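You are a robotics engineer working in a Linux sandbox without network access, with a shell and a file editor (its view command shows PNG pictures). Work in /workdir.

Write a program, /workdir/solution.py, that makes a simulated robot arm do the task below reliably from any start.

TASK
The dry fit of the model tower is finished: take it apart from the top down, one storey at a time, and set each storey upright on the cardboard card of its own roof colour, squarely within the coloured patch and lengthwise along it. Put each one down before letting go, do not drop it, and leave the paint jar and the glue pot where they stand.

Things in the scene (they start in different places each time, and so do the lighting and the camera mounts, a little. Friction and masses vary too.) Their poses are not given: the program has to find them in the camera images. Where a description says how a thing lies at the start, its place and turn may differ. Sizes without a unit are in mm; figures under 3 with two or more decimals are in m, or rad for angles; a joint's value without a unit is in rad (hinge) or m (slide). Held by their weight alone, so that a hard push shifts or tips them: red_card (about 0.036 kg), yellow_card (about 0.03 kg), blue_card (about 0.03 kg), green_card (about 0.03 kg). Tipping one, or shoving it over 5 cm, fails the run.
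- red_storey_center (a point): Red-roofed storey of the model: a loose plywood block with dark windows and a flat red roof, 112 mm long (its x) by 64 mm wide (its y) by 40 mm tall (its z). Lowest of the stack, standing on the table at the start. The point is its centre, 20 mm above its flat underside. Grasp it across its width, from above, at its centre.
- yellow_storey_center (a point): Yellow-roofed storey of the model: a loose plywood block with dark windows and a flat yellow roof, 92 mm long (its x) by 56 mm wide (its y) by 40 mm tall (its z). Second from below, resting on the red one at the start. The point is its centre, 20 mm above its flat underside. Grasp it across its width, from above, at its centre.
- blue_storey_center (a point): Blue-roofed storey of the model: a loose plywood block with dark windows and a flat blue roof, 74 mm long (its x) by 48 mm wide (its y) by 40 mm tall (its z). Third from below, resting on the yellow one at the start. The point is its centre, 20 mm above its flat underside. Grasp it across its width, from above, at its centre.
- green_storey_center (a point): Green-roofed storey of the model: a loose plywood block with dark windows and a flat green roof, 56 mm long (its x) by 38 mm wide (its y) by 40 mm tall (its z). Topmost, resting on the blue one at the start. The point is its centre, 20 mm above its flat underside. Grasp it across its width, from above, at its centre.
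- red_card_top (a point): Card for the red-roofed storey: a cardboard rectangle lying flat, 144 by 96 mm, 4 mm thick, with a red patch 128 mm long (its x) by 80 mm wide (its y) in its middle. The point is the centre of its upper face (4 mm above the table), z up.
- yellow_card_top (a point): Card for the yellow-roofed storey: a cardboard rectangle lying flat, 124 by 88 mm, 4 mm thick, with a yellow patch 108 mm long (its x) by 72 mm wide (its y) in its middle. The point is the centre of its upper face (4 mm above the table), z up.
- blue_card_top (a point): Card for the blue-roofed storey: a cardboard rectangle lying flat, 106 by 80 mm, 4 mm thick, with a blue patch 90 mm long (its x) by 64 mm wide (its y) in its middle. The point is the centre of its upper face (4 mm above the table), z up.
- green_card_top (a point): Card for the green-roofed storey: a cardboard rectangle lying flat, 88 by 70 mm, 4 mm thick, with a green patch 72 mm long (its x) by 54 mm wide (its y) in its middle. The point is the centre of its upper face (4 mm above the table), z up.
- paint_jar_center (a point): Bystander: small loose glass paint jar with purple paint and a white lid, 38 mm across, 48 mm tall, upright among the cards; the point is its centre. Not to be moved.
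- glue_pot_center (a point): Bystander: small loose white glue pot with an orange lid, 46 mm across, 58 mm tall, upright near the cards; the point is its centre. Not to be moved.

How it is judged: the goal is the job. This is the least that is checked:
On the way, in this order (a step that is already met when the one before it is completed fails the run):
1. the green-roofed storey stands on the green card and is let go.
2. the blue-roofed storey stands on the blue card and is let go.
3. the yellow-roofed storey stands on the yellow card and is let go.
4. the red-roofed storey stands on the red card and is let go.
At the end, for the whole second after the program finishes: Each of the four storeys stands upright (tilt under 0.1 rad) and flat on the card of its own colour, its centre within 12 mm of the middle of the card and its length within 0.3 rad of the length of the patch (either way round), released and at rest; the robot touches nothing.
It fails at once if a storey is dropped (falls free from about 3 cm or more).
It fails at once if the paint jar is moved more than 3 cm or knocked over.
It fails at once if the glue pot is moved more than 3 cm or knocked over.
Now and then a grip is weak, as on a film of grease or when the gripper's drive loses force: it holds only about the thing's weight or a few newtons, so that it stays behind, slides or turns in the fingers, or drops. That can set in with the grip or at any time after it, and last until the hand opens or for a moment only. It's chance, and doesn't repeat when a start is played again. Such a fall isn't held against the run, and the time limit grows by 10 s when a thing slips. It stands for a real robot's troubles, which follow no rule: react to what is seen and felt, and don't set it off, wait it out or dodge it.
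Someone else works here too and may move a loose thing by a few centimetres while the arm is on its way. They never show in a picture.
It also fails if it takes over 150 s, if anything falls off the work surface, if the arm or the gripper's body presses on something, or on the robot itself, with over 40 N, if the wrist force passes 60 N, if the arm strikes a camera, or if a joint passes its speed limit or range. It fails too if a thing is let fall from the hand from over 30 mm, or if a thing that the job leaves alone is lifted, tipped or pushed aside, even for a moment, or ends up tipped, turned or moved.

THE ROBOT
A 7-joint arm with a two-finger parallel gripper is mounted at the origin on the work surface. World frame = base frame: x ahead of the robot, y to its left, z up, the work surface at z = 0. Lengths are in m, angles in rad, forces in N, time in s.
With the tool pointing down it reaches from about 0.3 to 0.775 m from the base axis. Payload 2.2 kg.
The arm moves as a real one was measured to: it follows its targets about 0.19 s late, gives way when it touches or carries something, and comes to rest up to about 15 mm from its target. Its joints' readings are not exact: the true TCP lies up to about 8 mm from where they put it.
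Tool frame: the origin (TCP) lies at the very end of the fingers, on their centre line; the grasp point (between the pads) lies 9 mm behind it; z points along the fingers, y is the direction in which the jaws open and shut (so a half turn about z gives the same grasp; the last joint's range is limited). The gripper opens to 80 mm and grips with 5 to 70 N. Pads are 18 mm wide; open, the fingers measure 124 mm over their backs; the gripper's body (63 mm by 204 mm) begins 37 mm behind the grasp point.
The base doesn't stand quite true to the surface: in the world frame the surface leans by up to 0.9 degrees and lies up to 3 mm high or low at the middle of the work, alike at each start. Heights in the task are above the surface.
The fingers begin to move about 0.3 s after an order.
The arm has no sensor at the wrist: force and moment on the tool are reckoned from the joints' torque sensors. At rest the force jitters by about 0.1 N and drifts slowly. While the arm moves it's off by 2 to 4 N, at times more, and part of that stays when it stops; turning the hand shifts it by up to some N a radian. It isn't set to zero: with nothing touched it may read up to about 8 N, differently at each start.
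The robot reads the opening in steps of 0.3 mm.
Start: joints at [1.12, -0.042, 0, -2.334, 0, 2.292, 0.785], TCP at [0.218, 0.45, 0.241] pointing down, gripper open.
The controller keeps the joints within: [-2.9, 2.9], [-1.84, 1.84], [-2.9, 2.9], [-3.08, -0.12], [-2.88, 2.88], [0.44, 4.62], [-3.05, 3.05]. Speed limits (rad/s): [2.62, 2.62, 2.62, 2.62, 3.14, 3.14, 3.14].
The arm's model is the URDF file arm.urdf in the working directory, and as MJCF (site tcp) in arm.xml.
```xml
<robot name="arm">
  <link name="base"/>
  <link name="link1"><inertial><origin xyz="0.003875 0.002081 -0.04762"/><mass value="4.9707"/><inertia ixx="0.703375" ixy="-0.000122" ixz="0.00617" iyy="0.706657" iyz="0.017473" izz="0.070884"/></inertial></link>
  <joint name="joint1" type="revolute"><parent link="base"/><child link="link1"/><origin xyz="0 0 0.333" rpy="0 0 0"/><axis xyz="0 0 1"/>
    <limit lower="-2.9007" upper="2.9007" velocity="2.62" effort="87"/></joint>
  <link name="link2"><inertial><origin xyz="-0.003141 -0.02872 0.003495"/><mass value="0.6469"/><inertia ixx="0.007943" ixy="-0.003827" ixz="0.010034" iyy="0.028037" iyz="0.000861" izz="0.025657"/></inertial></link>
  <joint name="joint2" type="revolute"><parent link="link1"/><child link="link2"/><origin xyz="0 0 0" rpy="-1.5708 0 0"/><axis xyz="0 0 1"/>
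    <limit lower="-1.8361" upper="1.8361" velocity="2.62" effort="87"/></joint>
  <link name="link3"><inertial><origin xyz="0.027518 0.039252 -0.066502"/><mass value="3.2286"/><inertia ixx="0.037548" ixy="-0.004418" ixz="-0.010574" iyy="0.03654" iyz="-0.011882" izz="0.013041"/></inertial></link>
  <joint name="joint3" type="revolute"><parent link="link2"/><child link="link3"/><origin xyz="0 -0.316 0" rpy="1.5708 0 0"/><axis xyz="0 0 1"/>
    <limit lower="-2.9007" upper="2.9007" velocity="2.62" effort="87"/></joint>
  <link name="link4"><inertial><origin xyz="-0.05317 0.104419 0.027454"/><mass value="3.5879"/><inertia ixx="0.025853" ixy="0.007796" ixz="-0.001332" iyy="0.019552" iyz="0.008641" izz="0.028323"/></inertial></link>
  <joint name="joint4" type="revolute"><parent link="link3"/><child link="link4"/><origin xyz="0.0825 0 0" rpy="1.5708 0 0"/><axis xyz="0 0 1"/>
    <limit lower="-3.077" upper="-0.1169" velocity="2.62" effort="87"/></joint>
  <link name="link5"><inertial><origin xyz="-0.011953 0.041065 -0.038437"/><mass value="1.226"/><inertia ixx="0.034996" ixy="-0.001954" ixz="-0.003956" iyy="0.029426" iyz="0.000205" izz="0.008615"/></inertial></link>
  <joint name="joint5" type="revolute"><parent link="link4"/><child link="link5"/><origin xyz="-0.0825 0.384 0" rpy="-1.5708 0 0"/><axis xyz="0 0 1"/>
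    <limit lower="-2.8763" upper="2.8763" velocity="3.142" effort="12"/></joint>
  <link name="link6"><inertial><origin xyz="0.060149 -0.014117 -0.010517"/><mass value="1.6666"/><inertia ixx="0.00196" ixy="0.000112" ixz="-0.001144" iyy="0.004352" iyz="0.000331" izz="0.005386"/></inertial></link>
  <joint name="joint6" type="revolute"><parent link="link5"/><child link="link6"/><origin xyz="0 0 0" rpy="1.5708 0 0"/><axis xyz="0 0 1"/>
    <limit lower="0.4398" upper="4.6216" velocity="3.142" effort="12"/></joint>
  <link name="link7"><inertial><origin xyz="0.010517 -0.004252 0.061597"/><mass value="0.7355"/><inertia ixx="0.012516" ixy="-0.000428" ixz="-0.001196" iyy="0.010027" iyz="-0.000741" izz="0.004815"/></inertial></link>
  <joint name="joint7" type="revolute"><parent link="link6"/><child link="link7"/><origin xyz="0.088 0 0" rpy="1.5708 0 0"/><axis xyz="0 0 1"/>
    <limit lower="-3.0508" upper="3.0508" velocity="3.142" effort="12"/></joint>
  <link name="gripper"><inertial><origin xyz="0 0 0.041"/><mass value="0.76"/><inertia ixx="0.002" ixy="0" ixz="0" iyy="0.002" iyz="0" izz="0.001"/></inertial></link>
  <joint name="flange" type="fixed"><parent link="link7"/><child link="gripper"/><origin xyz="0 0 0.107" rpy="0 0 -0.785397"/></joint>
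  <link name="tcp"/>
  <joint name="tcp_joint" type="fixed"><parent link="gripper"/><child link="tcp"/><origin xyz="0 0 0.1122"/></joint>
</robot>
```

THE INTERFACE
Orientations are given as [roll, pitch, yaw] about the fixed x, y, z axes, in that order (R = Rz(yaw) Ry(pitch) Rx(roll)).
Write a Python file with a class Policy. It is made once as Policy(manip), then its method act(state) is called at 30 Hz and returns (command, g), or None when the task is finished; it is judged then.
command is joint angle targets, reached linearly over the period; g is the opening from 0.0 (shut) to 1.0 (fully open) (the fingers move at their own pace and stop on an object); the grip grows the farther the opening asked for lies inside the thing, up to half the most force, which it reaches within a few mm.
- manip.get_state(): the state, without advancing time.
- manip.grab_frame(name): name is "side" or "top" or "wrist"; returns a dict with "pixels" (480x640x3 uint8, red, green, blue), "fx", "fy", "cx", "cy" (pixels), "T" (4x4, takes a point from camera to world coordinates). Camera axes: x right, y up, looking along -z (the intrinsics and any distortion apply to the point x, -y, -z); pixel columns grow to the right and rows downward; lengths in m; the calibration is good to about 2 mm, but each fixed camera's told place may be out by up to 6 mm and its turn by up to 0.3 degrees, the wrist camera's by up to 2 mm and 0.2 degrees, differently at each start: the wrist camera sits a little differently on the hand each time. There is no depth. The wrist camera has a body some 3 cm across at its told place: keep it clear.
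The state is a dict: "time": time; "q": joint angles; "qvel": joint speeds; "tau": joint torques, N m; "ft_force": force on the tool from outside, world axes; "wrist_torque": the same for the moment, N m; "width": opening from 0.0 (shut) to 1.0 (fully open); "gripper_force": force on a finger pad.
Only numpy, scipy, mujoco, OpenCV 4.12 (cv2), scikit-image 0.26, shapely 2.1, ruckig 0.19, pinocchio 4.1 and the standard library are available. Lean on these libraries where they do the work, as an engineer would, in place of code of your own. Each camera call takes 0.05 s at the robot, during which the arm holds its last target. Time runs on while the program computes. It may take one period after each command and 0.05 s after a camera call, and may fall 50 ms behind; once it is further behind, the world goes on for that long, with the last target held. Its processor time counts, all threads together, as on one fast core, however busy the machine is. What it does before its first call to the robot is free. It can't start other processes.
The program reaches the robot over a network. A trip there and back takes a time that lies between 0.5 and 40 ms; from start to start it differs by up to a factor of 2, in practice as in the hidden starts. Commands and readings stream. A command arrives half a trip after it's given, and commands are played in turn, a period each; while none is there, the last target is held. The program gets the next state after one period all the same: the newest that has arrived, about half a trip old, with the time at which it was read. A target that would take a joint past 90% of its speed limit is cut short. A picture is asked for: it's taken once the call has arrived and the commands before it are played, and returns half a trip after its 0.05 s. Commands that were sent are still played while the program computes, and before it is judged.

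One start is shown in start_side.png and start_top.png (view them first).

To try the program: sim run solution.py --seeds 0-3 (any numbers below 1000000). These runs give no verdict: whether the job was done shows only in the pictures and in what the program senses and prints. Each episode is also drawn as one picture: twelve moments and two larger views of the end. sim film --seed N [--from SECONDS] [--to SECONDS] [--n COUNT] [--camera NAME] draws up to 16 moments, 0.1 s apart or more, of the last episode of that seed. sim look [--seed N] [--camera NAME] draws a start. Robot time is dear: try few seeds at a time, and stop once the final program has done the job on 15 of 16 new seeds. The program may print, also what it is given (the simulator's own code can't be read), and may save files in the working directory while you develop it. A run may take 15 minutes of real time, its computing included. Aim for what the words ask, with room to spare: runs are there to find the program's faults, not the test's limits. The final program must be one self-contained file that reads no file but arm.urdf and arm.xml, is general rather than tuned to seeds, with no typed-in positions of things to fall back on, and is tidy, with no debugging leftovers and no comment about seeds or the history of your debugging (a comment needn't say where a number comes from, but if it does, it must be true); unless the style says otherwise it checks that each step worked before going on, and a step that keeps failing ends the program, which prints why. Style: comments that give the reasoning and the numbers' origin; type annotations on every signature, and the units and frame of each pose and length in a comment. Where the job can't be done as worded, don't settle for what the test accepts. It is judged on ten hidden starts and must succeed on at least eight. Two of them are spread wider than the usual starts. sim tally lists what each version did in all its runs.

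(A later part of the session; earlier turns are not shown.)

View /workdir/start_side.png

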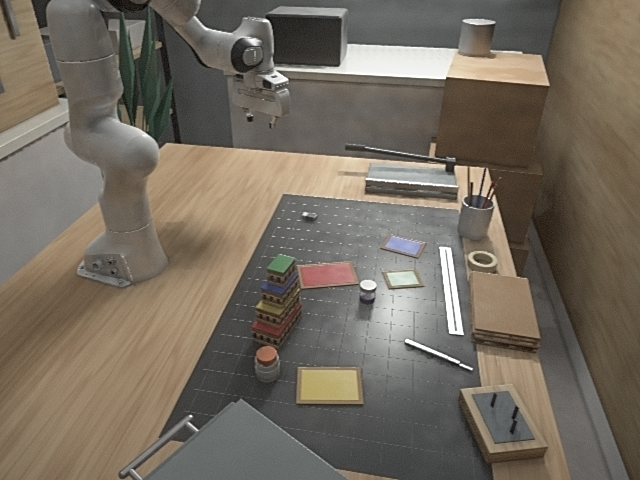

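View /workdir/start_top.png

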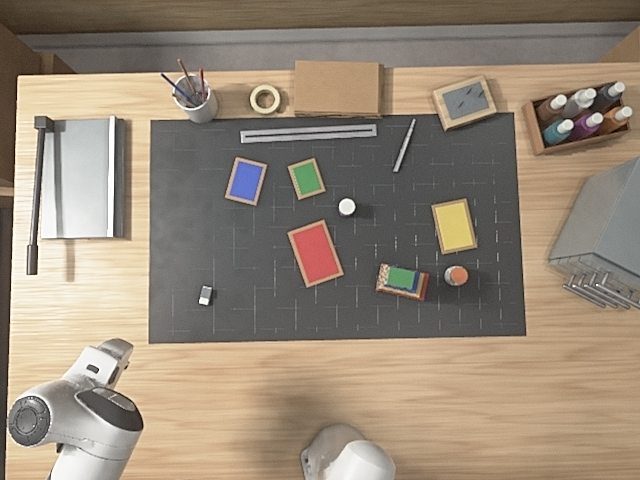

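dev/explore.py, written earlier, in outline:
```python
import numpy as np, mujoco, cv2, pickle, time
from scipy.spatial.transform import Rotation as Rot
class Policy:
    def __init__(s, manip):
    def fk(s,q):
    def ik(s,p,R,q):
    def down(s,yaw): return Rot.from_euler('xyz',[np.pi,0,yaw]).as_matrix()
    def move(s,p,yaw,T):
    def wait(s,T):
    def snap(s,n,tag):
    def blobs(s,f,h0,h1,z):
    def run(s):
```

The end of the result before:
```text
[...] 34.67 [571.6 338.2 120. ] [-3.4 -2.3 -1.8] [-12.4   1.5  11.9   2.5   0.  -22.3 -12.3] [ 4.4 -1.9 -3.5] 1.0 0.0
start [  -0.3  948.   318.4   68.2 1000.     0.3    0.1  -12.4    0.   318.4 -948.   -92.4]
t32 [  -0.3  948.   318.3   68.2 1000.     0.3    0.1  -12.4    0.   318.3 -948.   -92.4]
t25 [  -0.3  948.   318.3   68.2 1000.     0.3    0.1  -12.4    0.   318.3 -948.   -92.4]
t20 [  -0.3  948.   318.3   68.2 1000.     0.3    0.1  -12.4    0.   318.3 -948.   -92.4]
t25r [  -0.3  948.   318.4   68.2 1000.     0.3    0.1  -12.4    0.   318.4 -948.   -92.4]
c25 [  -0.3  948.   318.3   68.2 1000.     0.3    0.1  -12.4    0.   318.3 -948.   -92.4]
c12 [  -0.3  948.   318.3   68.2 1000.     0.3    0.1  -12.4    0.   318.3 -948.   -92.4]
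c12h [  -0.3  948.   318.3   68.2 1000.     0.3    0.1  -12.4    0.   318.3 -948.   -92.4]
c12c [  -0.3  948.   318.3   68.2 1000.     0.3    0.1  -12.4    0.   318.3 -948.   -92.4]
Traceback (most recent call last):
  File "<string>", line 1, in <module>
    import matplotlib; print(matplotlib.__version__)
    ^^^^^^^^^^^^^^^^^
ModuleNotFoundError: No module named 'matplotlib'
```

```bash
cd /workdir; python -c "
import cv2,numpy as np,pickle
log,fr=pickle.load(open('dev/explore.pkl','rb'))
im=[f['pixels'][...,::-1] for f in fr]
def z(i,x,y,w,k): return cv2.resize(im[i][y:y+w,x:x+w],(640,640),interpolation=cv2.INTER_NEAREST)
cv2.imwrite('m.png',np.vstack([np.hstack([z(7,280,130,160,4),z(8,285,120,200,4)]),np.hstack([z(0,320,190,160,4),z(3,160,330,150,4)])]))
"; for s in $(seq 10 33); do sim look --seed $s --camera top; done | tail -1
```

View /workdir/m.png

```text
picture: /workdir/pics/look_32.png
```

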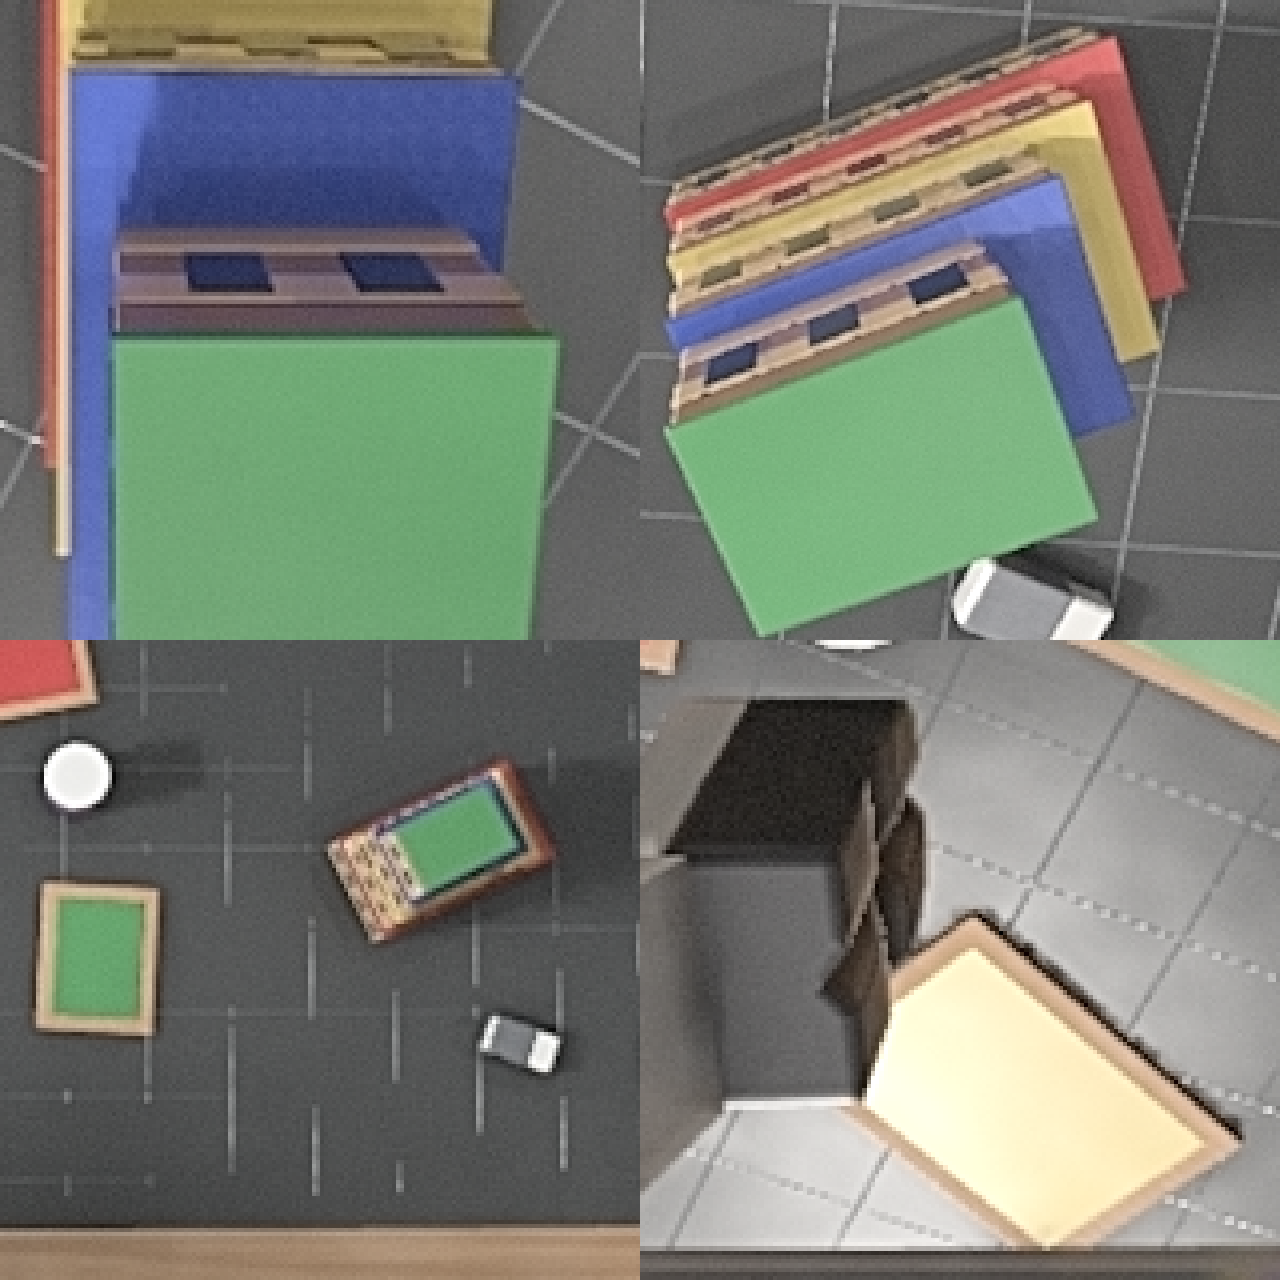

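```bash
cd /workdir; python -c "
import cv2,numpy as np
im=[cv2.imread(f'pics/look_{i}.png')[70:370,110:590] for i in range(9,33)]
cv2.imwrite('m.png',np.vstack([np.hstack(im[i:i+4]) for i in range(0,24,4)]))"
```

View /workdir/m.png

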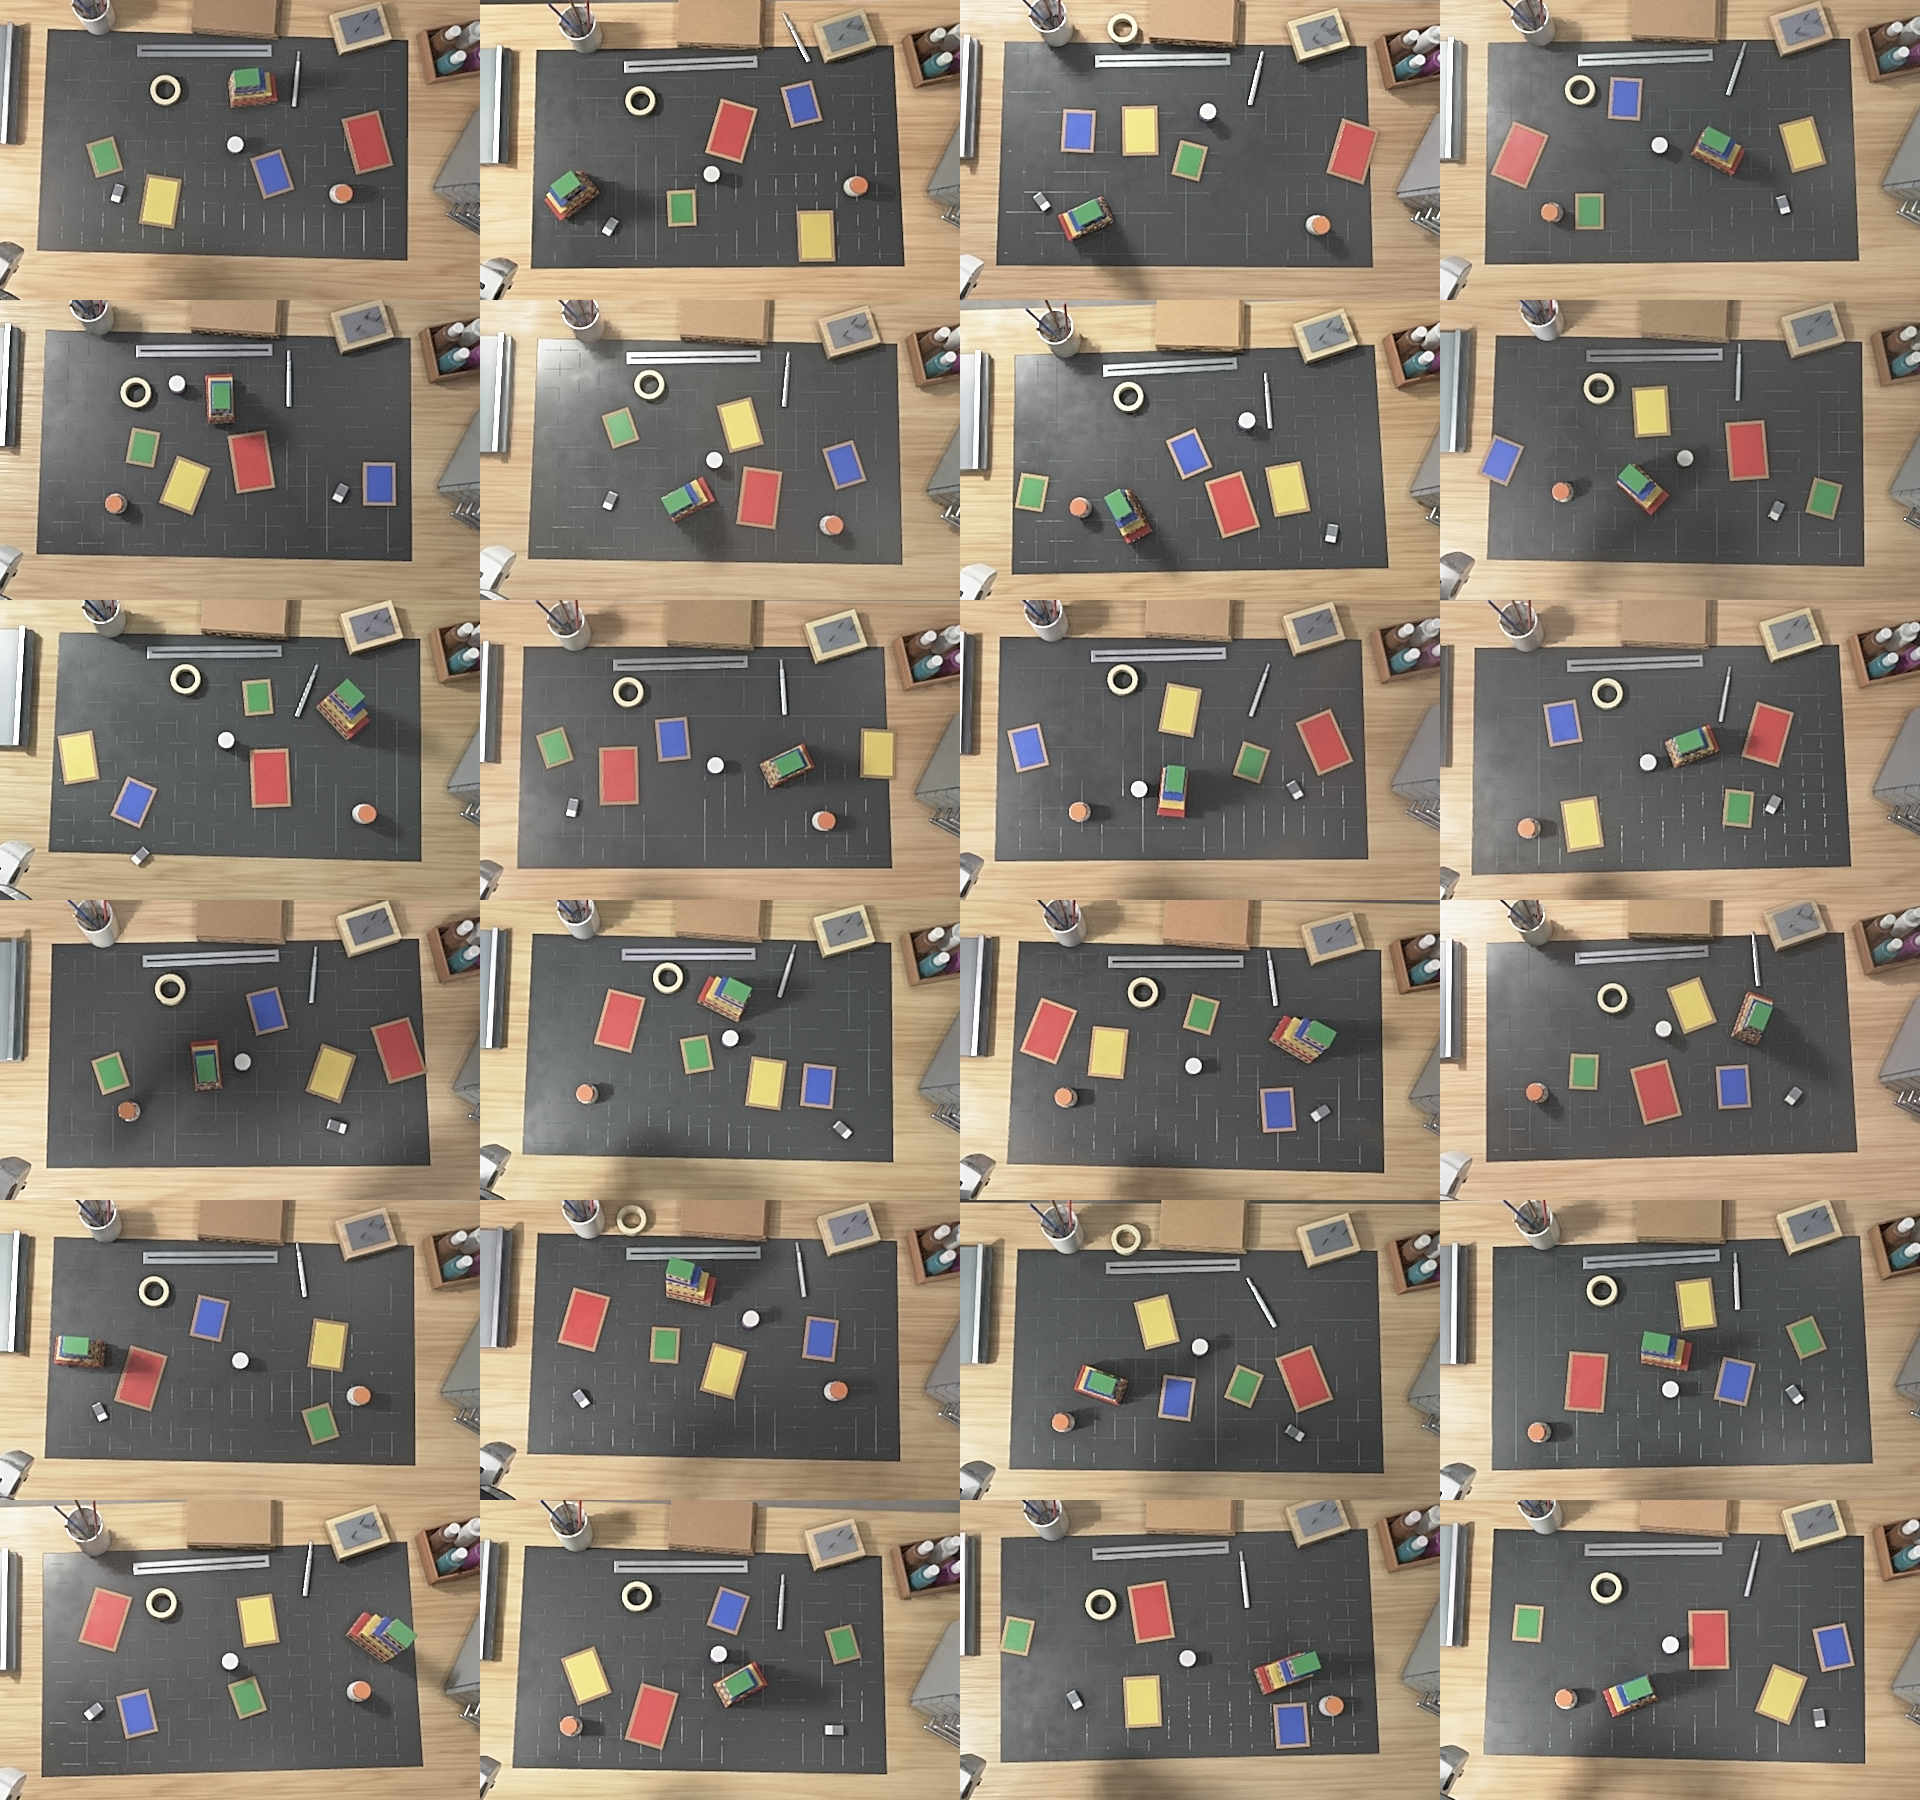

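```bash
cd /workdir; cat > dev/armsim.py <<'EOF'
import numpy as np, mujoco
class Arm:
    """joint + cartesian impedance with coulomb friction"""
    def __init__(s,x,q0):
        s.m=mujoco.MjModel.from_xml_path('arm.xml'); s.m.opt.gravity[:]=0; s.m.opt.timestep=1/300; s.m.opt.integrator=3
        s.d=mujoco.MjData(s.m); s.d.qpos[:]=q0
        e=np.exp(x)
        s.Kq=np.array([40,30,50,25,35,25,10.])*e[0]; s.Dq=np.array([4,6,5,5,3,2,1.])*e[1]
        s.Kx=np.r_[[400*e[2]]*3,[15*e[3]]*3]; s.Dx=np.r_[[37*e[4]]*3,[2*e[5]]*3]
        s.m.dof_frictionloss[:]=np.array([1.,1,1,1,.6,.5,.3])*e[6:13]; s.m.dof_solimp[:,:2]=.9999; s.m.dof_solref[:,0]=.007
        s.tf=.04*e[13]; s.bias=x[14:21]; s.t=np.array(q0,float); s.f=s.t.copy(); s.J=np.zeros((6,7)); s.m.dof_damping[:]=s.Dq
        s.ext=np.zeros(3)
        mujoco.mj_forward(s.m,s.d)
    def step(s,t,n=10):
        mujoco.mj_jacSite(s.m,s.d,s.J[:3],s.J[3:],0); J=s.J
        K=np.diag(s.Kq)+J.T@(s.Kx[:,None]*J); D=J.T@(s.Dx[:,None]*J)
        for i in range(n):
            c=s.t+(t-s.t)*min(1,(i+1)/10); s.f+=(c-s.f)*min(1,1/300/s.tf)
            s.d.qfrc_applied[:]=K@(s.f-s.d.qpos)-D@s.d.qvel+s.bias+J[:3].T@s.ext
            mujoco.mj_step(s.m,s.d)
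        s.t=np.array(t,float)
EOF
cat > dev/fit.py <<'EOF'
import pickle,numpy as np,sys
sys.path.insert(0,'dev')
from armsim import Arm
from scipy.optimize import least_squares
log,fr=pickle.load(open('dev/explore.pkl','rb')); log=log[:900]
Q=np.array([l[0]['q'] for l in log]); C=np.array([l[1] for l in log])
def res(x):
    a=Arm(x,Q[0]); o=[]
    for i in range(len(C)):
        o.append(a.d.qpos.copy()); a.step(C[max(i-1,0)])
    return np.r_[((np.array(o)-Q)*1000).ravel(),x*3]
x=np.zeros(21); print(np.std(res(x)))
r=least_squares(lambda y:res(y-5),x+5,diff_step=4e-3,max_nfev=12,loss='soft_l1',f_scale=3); x=r.x-5
np.set_printoptions(precision=2,suppress=True); print(np.exp(x[:14]),x[14:]); print(res(x)[:-21].reshape(-1,7).std(0)); np.save('dev/arm.npy',x)
EOF
time python dev/fit.py
```

```text
8.723834860804114
[1.32 1.15 1.04 1.36 0.62 0.95 1.38 1.17 0.61 0.66 1.64 2.21 1.36 2.33] [-0.14  1.22 -0.2  -1.08  0.03 -0.31  0.03]
[1.68 2.23 1.38 1.46 0.03 1.6  0.96]

real	1m1.114s
user	1m3.967s
sys	0m0.232s
```

```bash
cd /workdir; cat > dev/tune.py <<'EOF'
import numpy as np,sys
sys.path.insert(0,'dev')
from armsim import Arm
from explore import Policy
from scipy.spatial.transform import Rotation as Rot
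P=Policy(None); x=np.load('dev/arm.npy')
q0=np.array([1.12,-0.042,0,-2.334,0,2.292,0.785])
P.q=q0.copy(); P.p,R=P.fk(q0); P.yaw=1.12
ref=[];marks=[]
rng=np.random.default_rng(0)
def go(p,y,T,w,tag):
    a=len(ref)
    for _ in P.move(p,y,T): ref.append(P.q.copy())
    b=len(ref)
    for _ in P.wait(w): ref.append(P.q.copy())
    marks.append((tag,a,b,len(ref)))
for k in range(4):
    c=np.array([rng.uniform(.4,.65),rng.uniform(-.35,.35)]);y=rng.uniform(-1,1)
    go([*c,.2],y,2,1.5,'far'); c=c+rng.normal(0,.004,2); go([*c,.14],y,.8,1.5,'down'); go([*c,.09],y,1,1.5,'down2');go([*(c+.003),.09],y,.3,1.5,'small'); go([*c,.2],y,1,0.1,'up')
ref=np.array(ref)
def run(kp,ki,ks,lag,extra,fs=0,ff=0):
    xx=x.copy(); xx[6:13]+=fs
    a=Arm(xx,q0); b=np.zeros(7); Q=[]; cs=[q0]*(1+extra); 
    for i in range(len(ref)):
        q=a.d.qpos.copy(); v=a.d.qvel.copy(); Q.append(q)
        e=ref[max(0,i-lag)]-q
        vr=(ref[i]-ref[max(0,i-lag)])*30/lag
        slow=1/(1+(np.abs(vr)/.15)**2)
        stuck=1/(1+(np.abs(v)/.01)**2)
        b+=(ki*np.clip(e,-.02,.02)*slow+ks*stuck*np.clip(e/.002,-1,1))/30
        cs.append(ref[i]+b+kp*np.clip(e,-.03,.03)); a.step(cs.pop(0))
    E=np.array([np.r_[P.fk(q)[0]-P.fk(r)[0],Rot.from_matrix(P.fk(q)[1]@P.fk(r)[1].T).as_rotvec()] for q,r in zip(Q,ref)])*1000
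    o=''
    for tag in('far','down','small'):
        for dt in (12,21,40):
            o+=' %4.1f/%2.0f'%tuple(np.max([[np.linalg.norm(E[b+dt,:3]),np.linalg.norm(E[b+dt,3:])] for t,a,b,c in marks if t==tag],0))
        o+=' |'
    o+=' lat %.1f'%max(np.linalg.norm(E[a:c,:2],axis=1).max() for t,a,b,c in marks if t=='down2')
    o+=' under %.1f'%min(E[a:c,2].min() for t,a,b,c in marks if t=='down2')
    print(kp,ki,ks,lag,extra,o)
for kp,ki,ks in[(0,0,0),(0,2,0),(1,3,0),(1,3,.03),(1,3,.06),(.5,2,.05),(1.5,4,.05),(2,5,.05),(1,2,.1)]:
    for lag,ex in((6,0),(7,0),(7,1)): run(kp,ki,ks,lag,ex)
EOF
python dev/tune.py
```

```text
0 0 0 6 0   7.0/19  6.9/19  6.9/19 |  6.1/23  6.1/23  6.1/23 |  6.9/20  6.9/20  6.8/20 | lat 6.0 under -2.9
0 0 0 7 0   7.0/19  6.9/19  6.9/19 |  6.1/23  6.1/23  6.1/23 |  6.9/20  6.9/20  6.8/20 | lat 6.0 under -2.9
0 0 0 7 1   7.1/20  6.9/19  6.9/19 |  6.1/23  6.1/23  6.1/23 |  6.9/20  6.9/20  6.8/20 | lat 6.0 under -2.9
0 2 0 6 0   9.5/15  9.5/14  1.5/ 6 |  8.5/40  7.4/30  2.9/ 6 |  3.6/ 5  1.3/ 5  1.1/ 6 | lat 4.3 under -1.2
0 2 0 7 0  10.2/16  9.1/12  1.4/ 5 |  6.3/37  5.4/28  2.6/ 5 |  3.6/ 8  1.3/ 6  1.2/ 6 | lat 4.1 under -1.1
0 2 0 7 1   9.4/17  9.5/13  2.4/ 7 |  8.5/42  8.1/33  2.8/ 7 |  1.2/ 9  1.2/ 7  1.2/ 5 | lat 4.4 under -1.6
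1 3 0 6 0   6.7/13  3.6/ 9  1.7/ 3 |  8.3/16  5.1/ 8  1.3/ 5 |  2.0/ 6  1.9/ 6  1.1/ 5 | lat 3.5 under -3.6
1 3 0 7 0   7.0/10  3.2/ 8  1.7/ 4 |  7.5/13  3.7/ 6  1.5/ 3 |  1.7/ 6  1.6/ 5  1.1/ 5 | lat 2.6 under -1.3
1 3 0 7 1   7.1/ 8  7.4/17  4.9/ 9 |  7.2/17  4.6/ 6  2.2/ 3 |  2.9/10  1.6/ 7  1.2/ 4 | lat 5.4 under -6.1
1 3 0.03 6 0   5.1/ 5  2.5/ 9  4.6/ 9 |  9.7/19  6.9/ 9  5.3/10 |  3.5/11  2.6/ 7  2.7/ 7 | lat 7.6 under -4.6
1 3 0.03 7 0   6.2/ 7  4.8/13  5.0/ 7 |  7.0/17  4.7/ 7  5.0/ 9 |  4.9/ 7  3.4/ 6  3.0/ 6 | lat 4.3 under -4.8
1 3 0.03 7 1  10.1/19  7.0/21  9.3/19 | 13.1/28  6.8/14  6.2/ 8 |  8.1/ 8  8.3/16  5.6/14 | lat 13.0 under -7.8
1 3 0.06 6 0   7.8/22 12.2/26  7.8/17 | 12.7/30  9.8/17  8.4/19 | 11.0/13  7.9/20 12.8/ 9 | lat 12.5 under -13.4
1 3 0.06 7 0   7.1/18  7.4/16  7.2/22 |  7.4/14 10.7/20  5.6/19 |  8.1/17  6.2/10  5.3/13 | lat 12.6 under -7.1
1 3 0.06 7 1  16.8/15 21.6/24 14.3/34 | 15.9/29 14.1/25 17.6/33 | 19.3/24 12.8/16 15.2/31 | lat 21.5 under -16.7
0.5 2 0.05 6 0   4.8/14 11.2/15 10.6/20 | 11.1/24 12.9/15  7.4/16 |  6.2/ 8  4.8/ 8  9.1/16 | lat 11.3 under -7.0
0.5 2 0.05 7 0   5.0/16  8.8/18  8.5/13 |  9.1/22 10.3/13  5.3/ 8 |  5.0/14  6.4/10  5.2/11 | lat 6.5 under -8.0
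0.5 2 0.05 7 1   6.2/13 11.9/13  8.6/11 |  8.6/26  8.0/17  8.8/15 |  7.4/11  8.8/16  2.8/ 8 | lat 13.3 under -10.2
1.5 4 0.05 6 0  20.9/39 29.1/40 36.5/43 | 25.2/29 23.7/29 22.2/28 | 14.4/26 15.9/29 20.0/21 | lat 30.3 under -15.8
1.5 4 0.05 7 0  33.0/32 35.9/45 36.0/45 | 22.4/33 23.1/36 28.9/34 | 14.5/29 14.1/28 19.8/22 | lat 30.5 under -17.6
1.5 4 0.05 7 1  51.6/49 40.8/49 36.4/53 | 39.7/49 41.7/54 38.8/47 | 22.5/49 25.4/51 27.2/47 | lat 38.5 under -31.0
2 5 0.05 6 0  41.4/44 38.4/54 40.2/69 | 31.1/53 30.7/40 29.9/47 | 31.8/37 26.3/33 27.8/24 | lat 32.0 under -28.0
2 5 0.05 7 0  40.2/69 44.7/62 44.0/69 | 31.2/45 24.5/45 31.5/45 | 39.6/31 40.9/33 28.5/28 | lat 32.0 under -28.4
2 5 0.05 7 1  63.8/79 61.1/81 55.9/90 | 49.5/64 43.8/53 44.7/55 | 41.2/63 40.9/65 62.8/62 | lat 62.1 under -47.0
1 2 0.1 6 0  16.8/23 11.5/25 10.7/27 | 14.5/27 16.3/27 15.8/25 | 11.9/26  6.8/22 11.6/20 | lat 16.6 under -12.2
1 2 0.1 7 0  12.3/31 14.5/22  8.0/17 | 11.2/16 10.0/22 20.6/30 | 13.4/30 11.5/15 13.4/40 | lat 17.3 under -11.3
1 2 0.1 7 1  12.6/25 15.7/27 19.5/27 | 15.8/34 16.5/33 18.1/33 | 16.1/23 13.3/20 12.0/15 | lat 18.6 under -12.1
```

```bash
cd /workdir; python - <<'EOF'
s=open('dev/tune.py').read()
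i=s.index('def run(')
s=s[:i]+'''
import mujoco
a0=Arm(x,q0); Kq,Kx,F,B=a0.Kq,a0.Kx,a0.m.dof_frictionloss.copy(),a0.bias
print(Kq,Kx,F,B)
def jac(q):
    P.fk(q);J=np.zeros((6,7));mujoco.mj_jacSite(P.m,P.d,J[:3],J[3:],0);return J
def run(k,e0,ki,lag,extra,fs=0,bs=1):
    xx=x.copy(); xx[6:13]+=fs; xx[14:]*=bs
    a=Arm(xx,q0); b=np.zeros(7); Q=[]; cs=[q0]*(1+extra); 
    for i in range(len(ref)):
        q=a.d.qpos.copy(); v=a.d.qvel.copy(); Q.append(q)
        J=jac(q);K=np.diag(Kq)+J.T@(Kx[:,None]*J)
        e=ref[i]-q-v*.1
        still=np.abs(ref[i]-ref[max(0,i-lag)]).max()<1e-4
        if still: b+=ki*F*np.clip(e/.003,-1,1)/30*(np.abs(v)<.01)
        else: b*=.97
        cs.append(ref[i]+np.linalg.solve(K,k*F*np.clip(e/e0,-1,1)+b-B)); a.step(cs.pop(0))
    E=np.array([np.r_[P.fk(q)[0]-P.fk(r)[0],Rot.from_matrix(P.fk(q)[1]@P.fk(r)[1].T).as_rotvec()] for q,r in zip(Q,ref)])*1000
    o=''
    for tag in('far','down','small'):
        for dt in (12,21,40):
            o+=' %4.1f/%2.0f'%tuple(np.max([[np.linalg.norm(E[b+dt,:3]),np.linalg.norm(E[b+dt,3:])] for t,a,b,c in marks if t==tag],0))
        o+=' |'
    o+=' lat %.1f'%max(np.linalg.norm(E[a:c,:2],axis=1).max() for t,a,b,c in marks if t=='down2')
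    o+=' under %.1f'%min(E[a:c,2].min() for t,a,b,c in marks if t=='down2')
    print(k,e0,ki,lag,extra,'%5.2f'%fs,bs,o)
for k,e0,ki in[(.8,.002,0),(.8,.002,.6),(.7,.002,1),(.9,.003,.6),(.8,.001,1)]:
    for ex,fs,bs in((0,0,1),(1,0,1),(0,.25,1),(1,-.25,1),(0,0,.5)): run(k,e0,ki,8,ex,fs,bs)
'''
open('dev/tune2.py','w').write(s)
EOF
python dev/tune2.py
```

```text
[52.7019691  39.52647683 65.87746138 32.93873069 46.11422296 32.93873069
 13.17549228] [417.22220847 417.22220847 417.22220847  20.40930193  20.40930193
  20.40930193] [1.37843972 1.16535302 0.60892728 0.65873659 0.98101904 1.10353183
 0.40907579] [-0.14107171  1.22015602 -0.19797104 -1.07782915  0.02741355 -0.31477604
  0.0312344 ]
0.8 0.002 0 8 0  0.00 1   1.4/ 6  0.7/ 5  0.7/ 5 |  1.2/ 5  0.9/ 4  0.9/ 4 |  1.5/ 2  1.4/ 2  1.4/ 2 | lat 1.9 under -0.5
0.8 0.002 0 8 1  0.00 1   1.4/ 6  0.9/ 5  0.7/ 4 |  1.2/ 5  0.9/ 4  0.9/ 4 |  1.4/ 3  1.2/ 3  1.2/ 3 | lat 1.9 under -0.9
0.8 0.002 0 8 0  0.25 1   2.4/11  2.4/11  2.4/11 |  2.3/ 9  2.3/ 9  2.3/ 9 |  3.1/ 6  3.1/ 6  3.0/ 6 | lat 3.0 under -1.1
0.8 0.002 0 8 1 -0.25 1   1.3/ 4  1.0/ 2  1.0/ 2 |  0.8/ 3  0.7/ 1  0.7/ 1 |  0.4/ 2  0.4/ 2  0.4/ 2 | lat 1.3 under -1.4
0.8 0.002 0 8 0  0.00 0.5   2.0/ 8  1.9/ 7  1.9/ 7 |  1.3/ 4  1.4/ 3  1.4/ 3 |  2.4/ 6  2.3/ 6  2.3/ 6 | lat 1.4 under 0.6
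0.8 0.002 0.6 8 0  0.00 1   1.3/ 6  0.5/ 3  0.5/ 2 |  1.4/ 6  1.0/ 4  0.6/ 2 |  2.1/ 3  1.4/ 4  0.9/ 2 | lat 2.0 under -0.4
0.8 0.002 0.6 8 1  0.00 1   1.4/ 6  0.6/ 3  0.5/ 2 |  2.0/ 8  1.1/ 4  1.0/ 2 |  1.9/ 3  1.2/ 4  0.9/ 2 | lat 2.1 under -0.9
0.8 0.002 0.6 8 0  0.25 1   2.2/11  2.0/ 9  0.7/ 3 |  2.8/11  2.0/ 9  0.9/ 5 |  2.4/ 3  2.4/ 4  1.6/ 4 | lat 2.2 under -0.4
0.8 0.002 0.6 8 1 -0.25 1   1.3/ 4  0.8/ 1  0.8/ 1 |  0.9/ 4  0.7/ 1  0.7/ 1 |  0.4/ 3  0.4/ 2  0.4/ 2 | lat 1.4 under -1.6
0.8 0.002 0.6 8 0  0.00 0.5   1.8/ 8  1.8/ 5  1.1/ 3 |  1.6/ 4  1.9/ 2  1.2/ 1 |  2.0/ 5  1.7/ 5  1.0/ 3 | lat 1.5 under 0.3
0.7 0.002 1 8 0  0.00 1   1.5/ 7  0.5/ 4  0.3/ 2 |  2.0/ 9  1.0/ 6  0.4/ 2 |  2.4/ 3  1.7/ 4  0.3/ 2 | lat 2.6 under -0.2
0.7 0.002 1 8 1  0.00 1   1.5/ 7  0.6/ 4  0.5/ 2 |  2.0/ 9  1.0/ 6  0.4/ 2 |  2.1/ 3  1.6/ 4  0.3/ 2 | lat 2.8 under -0.6
0.7 0.002 1 8 0  0.25 1   2.9/13  2.5/10  0.7/ 4 |  3.3/13  2.3/11  0.6/ 6 |  2.5/ 4  2.5/ 4  1.0/ 4 | lat 2.7 under -0.3
0.7 0.002 1 8 1 -0.25 1   1.3/ 4  0.6/ 2  0.4/ 1 |  1.3/ 6  0.8/ 1  0.5/ 1 |  1.6/ 4  0.9/ 2  0.4/ 1 | lat 1.8 under -1.1
0.7 0.002 1 8 0  0.00 0.5   2.2/10  2.1/ 6  1.0/ 3 |  2.2/ 7  2.1/ 4  1.1/ 1 |  2.4/ 5  1.9/ 5  0.8/ 3 | lat 1.8 under 0.2
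0.9 0.003 0.6 8 0  0.00 1   1.2/ 5  0.8/ 4  0.6/ 3 |  1.3/ 6  1.2/ 4  1.0/ 2 |  1.8/ 3  1.6/ 3  1.2/ 2 | lat 2.2 under -0.6
0.9 0.003 0.6 8 1  0.00 1   1.4/ 5  1.0/ 3  0.8/ 3 |  1.7/ 7  1.1/ 3  1.0/ 2 |  1.8/ 3  1.3/ 3  1.0/ 2 | lat 2.1 under -1.1
0.9 0.003 0.6 8 0  0.25 1   1.7/ 9  1.2/ 7  0.8/ 4 |  2.5/10  1.8/ 8  0.9/ 3 |  2.3/ 3  2.3/ 4  1.9/ 4 | lat 2.5 under -0.5
0.9 0.003 0.6 8 1 -0.25 1   1.2/ 4  0.9/ 1  0.8/ 1 |  0.7/ 4  0.8/ 2  0.8/ 1 |  0.5/ 3  0.5/ 3  0.5/ 2 | lat 1.4 under -1.6
0.9 0.003 0.6 8 0  0.00 0.5   1.7/ 7  1.5/ 5  1.2/ 4 |  1.8/ 4  2.1/ 2  1.3/ 2 |  1.8/ 5  1.7/ 5  1.3/ 3 | lat 1.5 under 0.2
0.8 0.001 1 8 0  0.00 1   1.3/ 5  0.4/ 3  0.2/ 1 |  1.4/ 6  0.8/ 2  0.3/ 1 |  1.9/ 4  0.8/ 3  0.3/ 1 | lat 2.1 under -0.3
0.8 0.001 1 8 1  0.00 1   1.4/ 5  0.5/ 2  0.4/ 1 |  2.0/ 8  0.8/ 3  0.2/ 1 |  2.0/ 3  1.0/ 3  0.3/ 1 | lat 2.2 under -0.8
0.8 0.001 1 8 0  0.25 1   2.3/11  1.9/ 8  0.4/ 2 |  2.7/11  1.5/ 9  0.5/ 4 |  2.8/ 4  2.2/ 4  0.4/ 2 | lat 2.2 under -0.2
0.8 0.001 1 8 1 -0.25 1   1.3/ 4  0.7/ 1  0.5/ 1 |  0.7/ 3  0.3/ 1  0.3/ 1 |  0.5/ 3  0.4/ 2  0.4/ 1 | lat 1.4 under -1.4
0.8 0.001 1 8 0  0.00 0.5   1.8/ 8  1.7/ 5  0.6/ 2 |  1.5/ 4  1.9/ 1  0.9/ 1 |  1.9/ 5  1.3/ 5  0.6/ 2 | lat 1.5 under 0.1
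```

```bash
cd /workdir; cat > dev/col.py <<'EOF'
import cv2,numpy as np,pickle
def tints(rgb):
    rgb=cv2.GaussianBlur(rgb.astype(np.float32),(0,0),.7)
    r,g,b=rgb[...,0],rgb[...,1],rgb[...,2]; n=rgb.max(2)+20
    return [(np.minimum(r-g,r-b)-2*np.maximum(g-b,0))/n,(g-b-1.3*np.abs(r-g))/n,(b-np.maximum(r,g))/n,(g-np.maximum(r,b))/n]
def vis(rgb):
    o=(rgb*.25).astype(np.uint8)
    for t,c in zip(tints(rgb),[(255,0,0),(255,255,0),(0,0,255),(0,255,0)]):
        o[t>.08]=np.array(c)//2; o[t>.16]=c
    return o[...,::-1]
im=[vis(cv2.imread(f'pics/look_{i}.png')[70:370,110:590,::-1]) for i in range(9,33)]
log,fr=pickle.load(open('dev/explore.pkl','rb'))
im+=[cv2.resize(vis(fr[i]['pixels']),(480,300)) for i in (3,7,8,9)]
cv2.imwrite('m.png',np.vstack([np.hstack(im[i:i+4]) for i in range(0,28,4)]))
EOF
python dev/col.py
```

View /workdir/m.png

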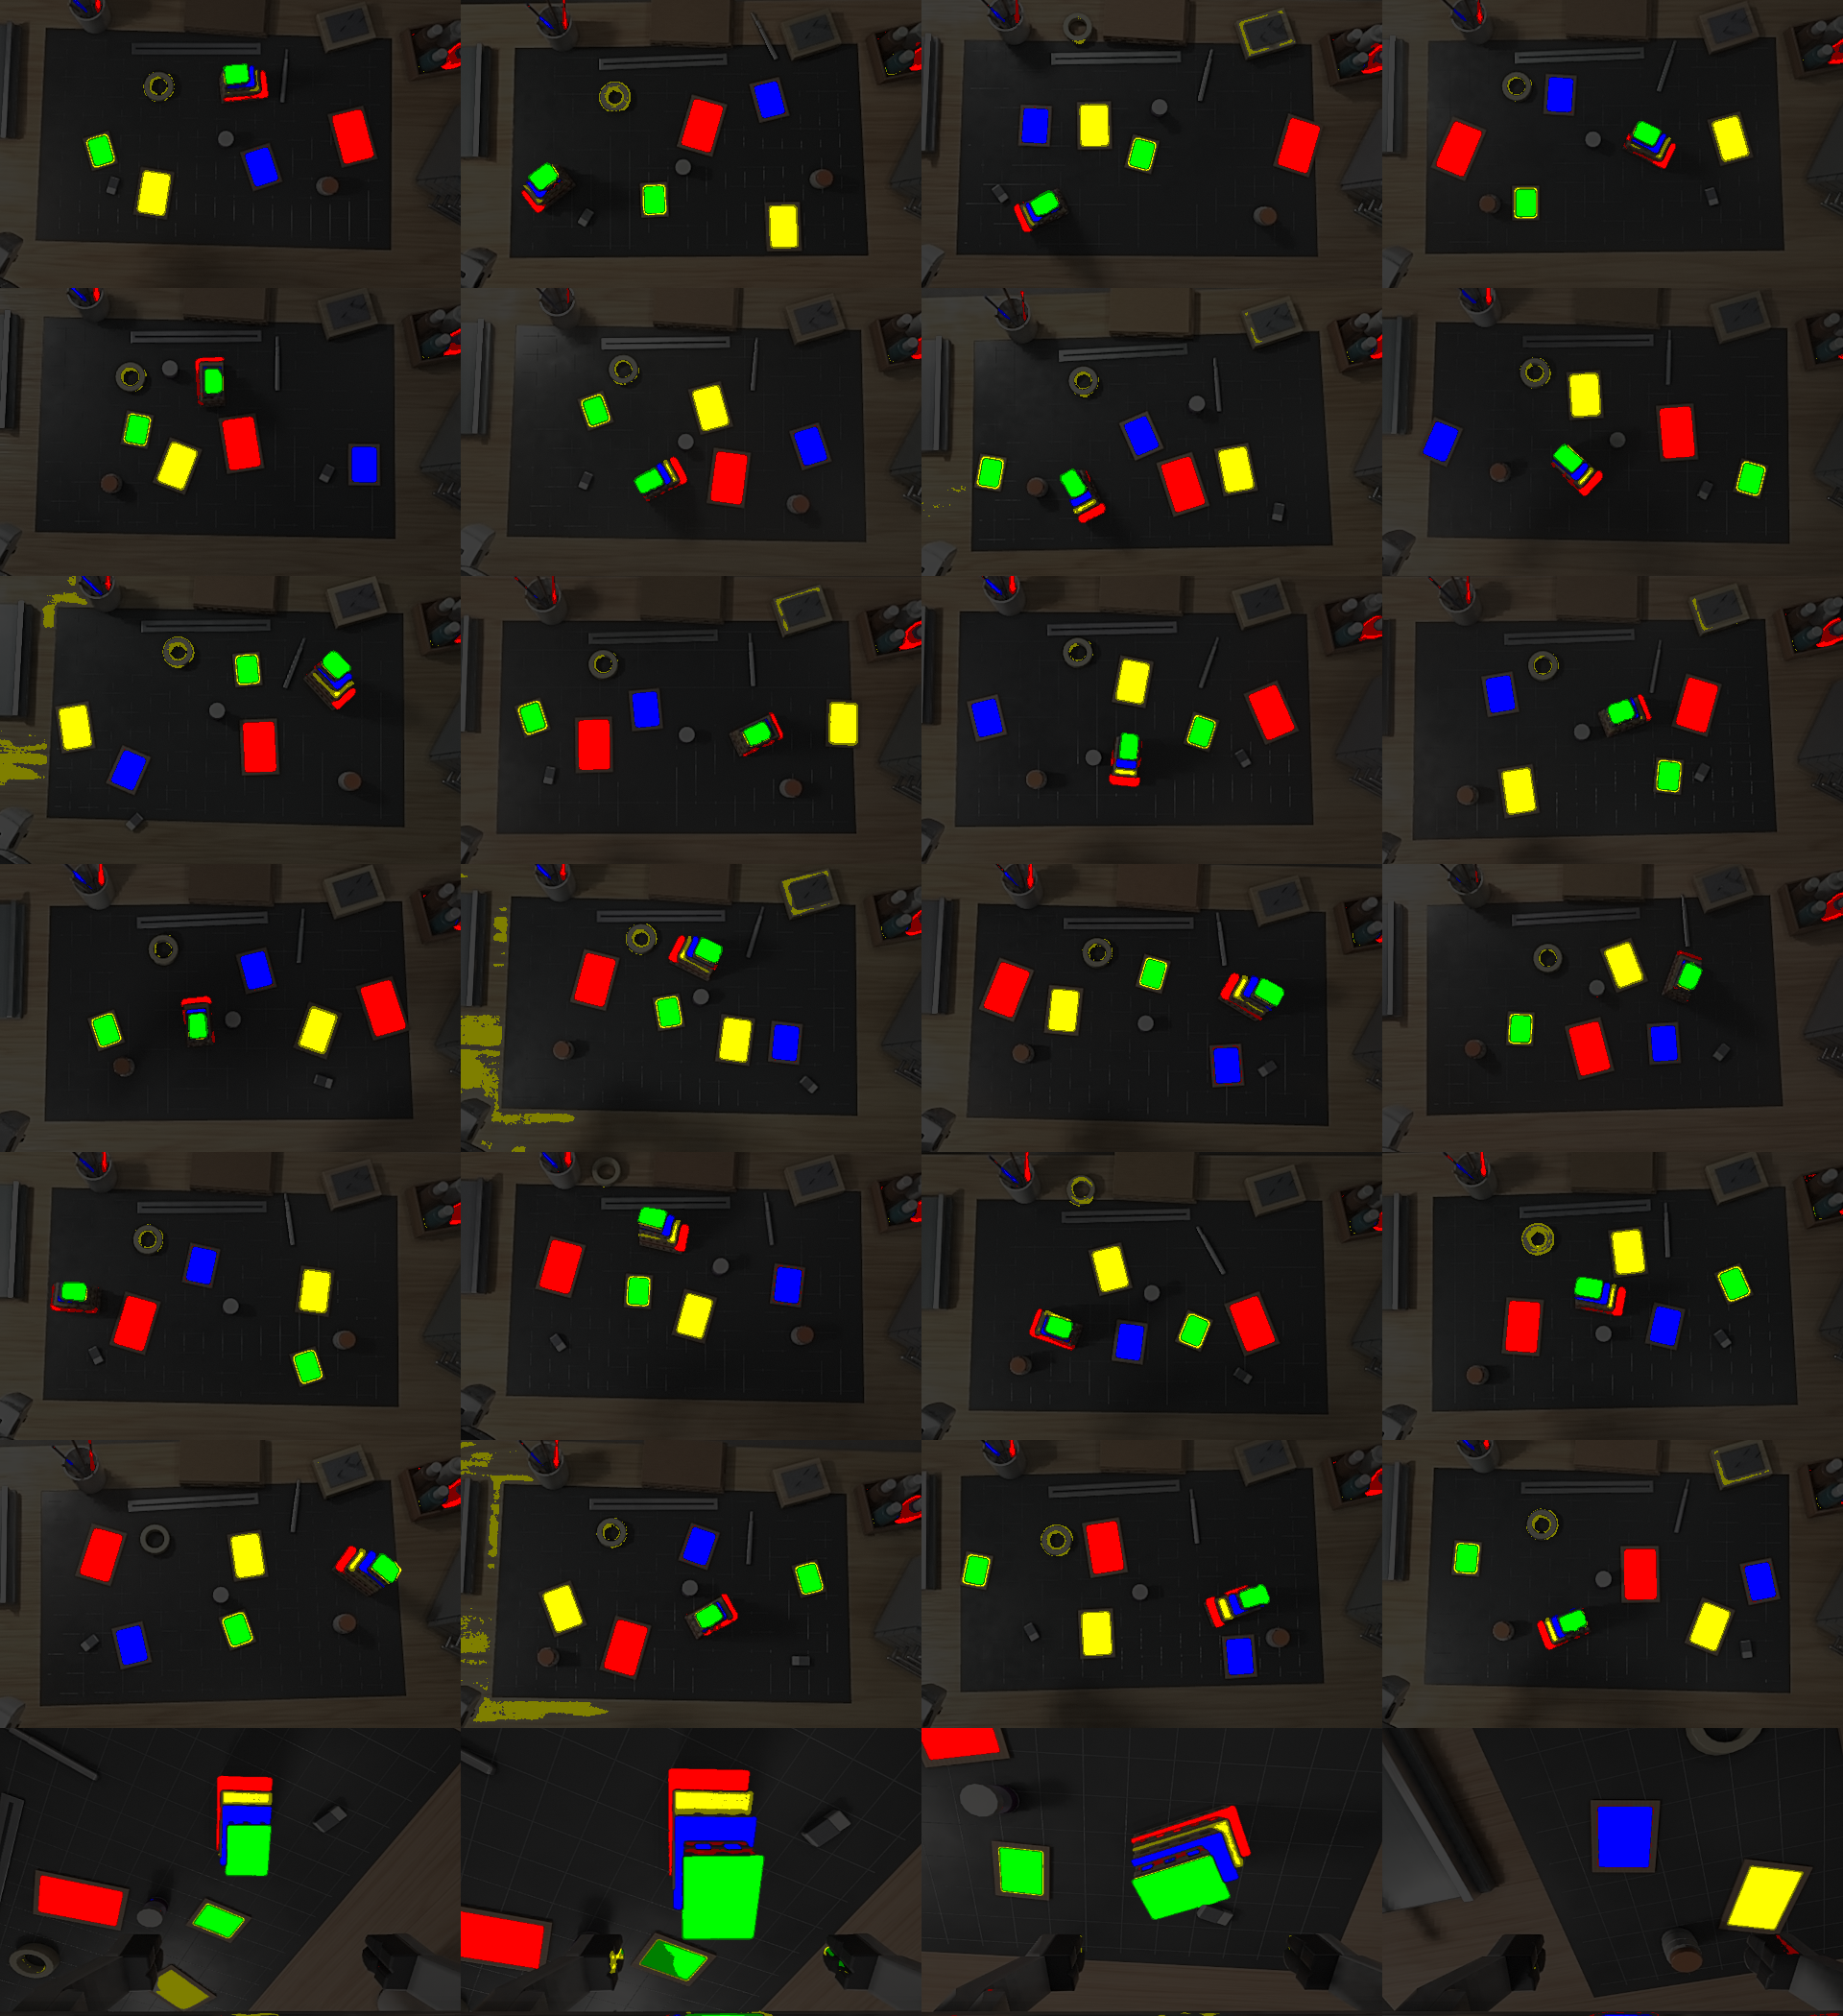

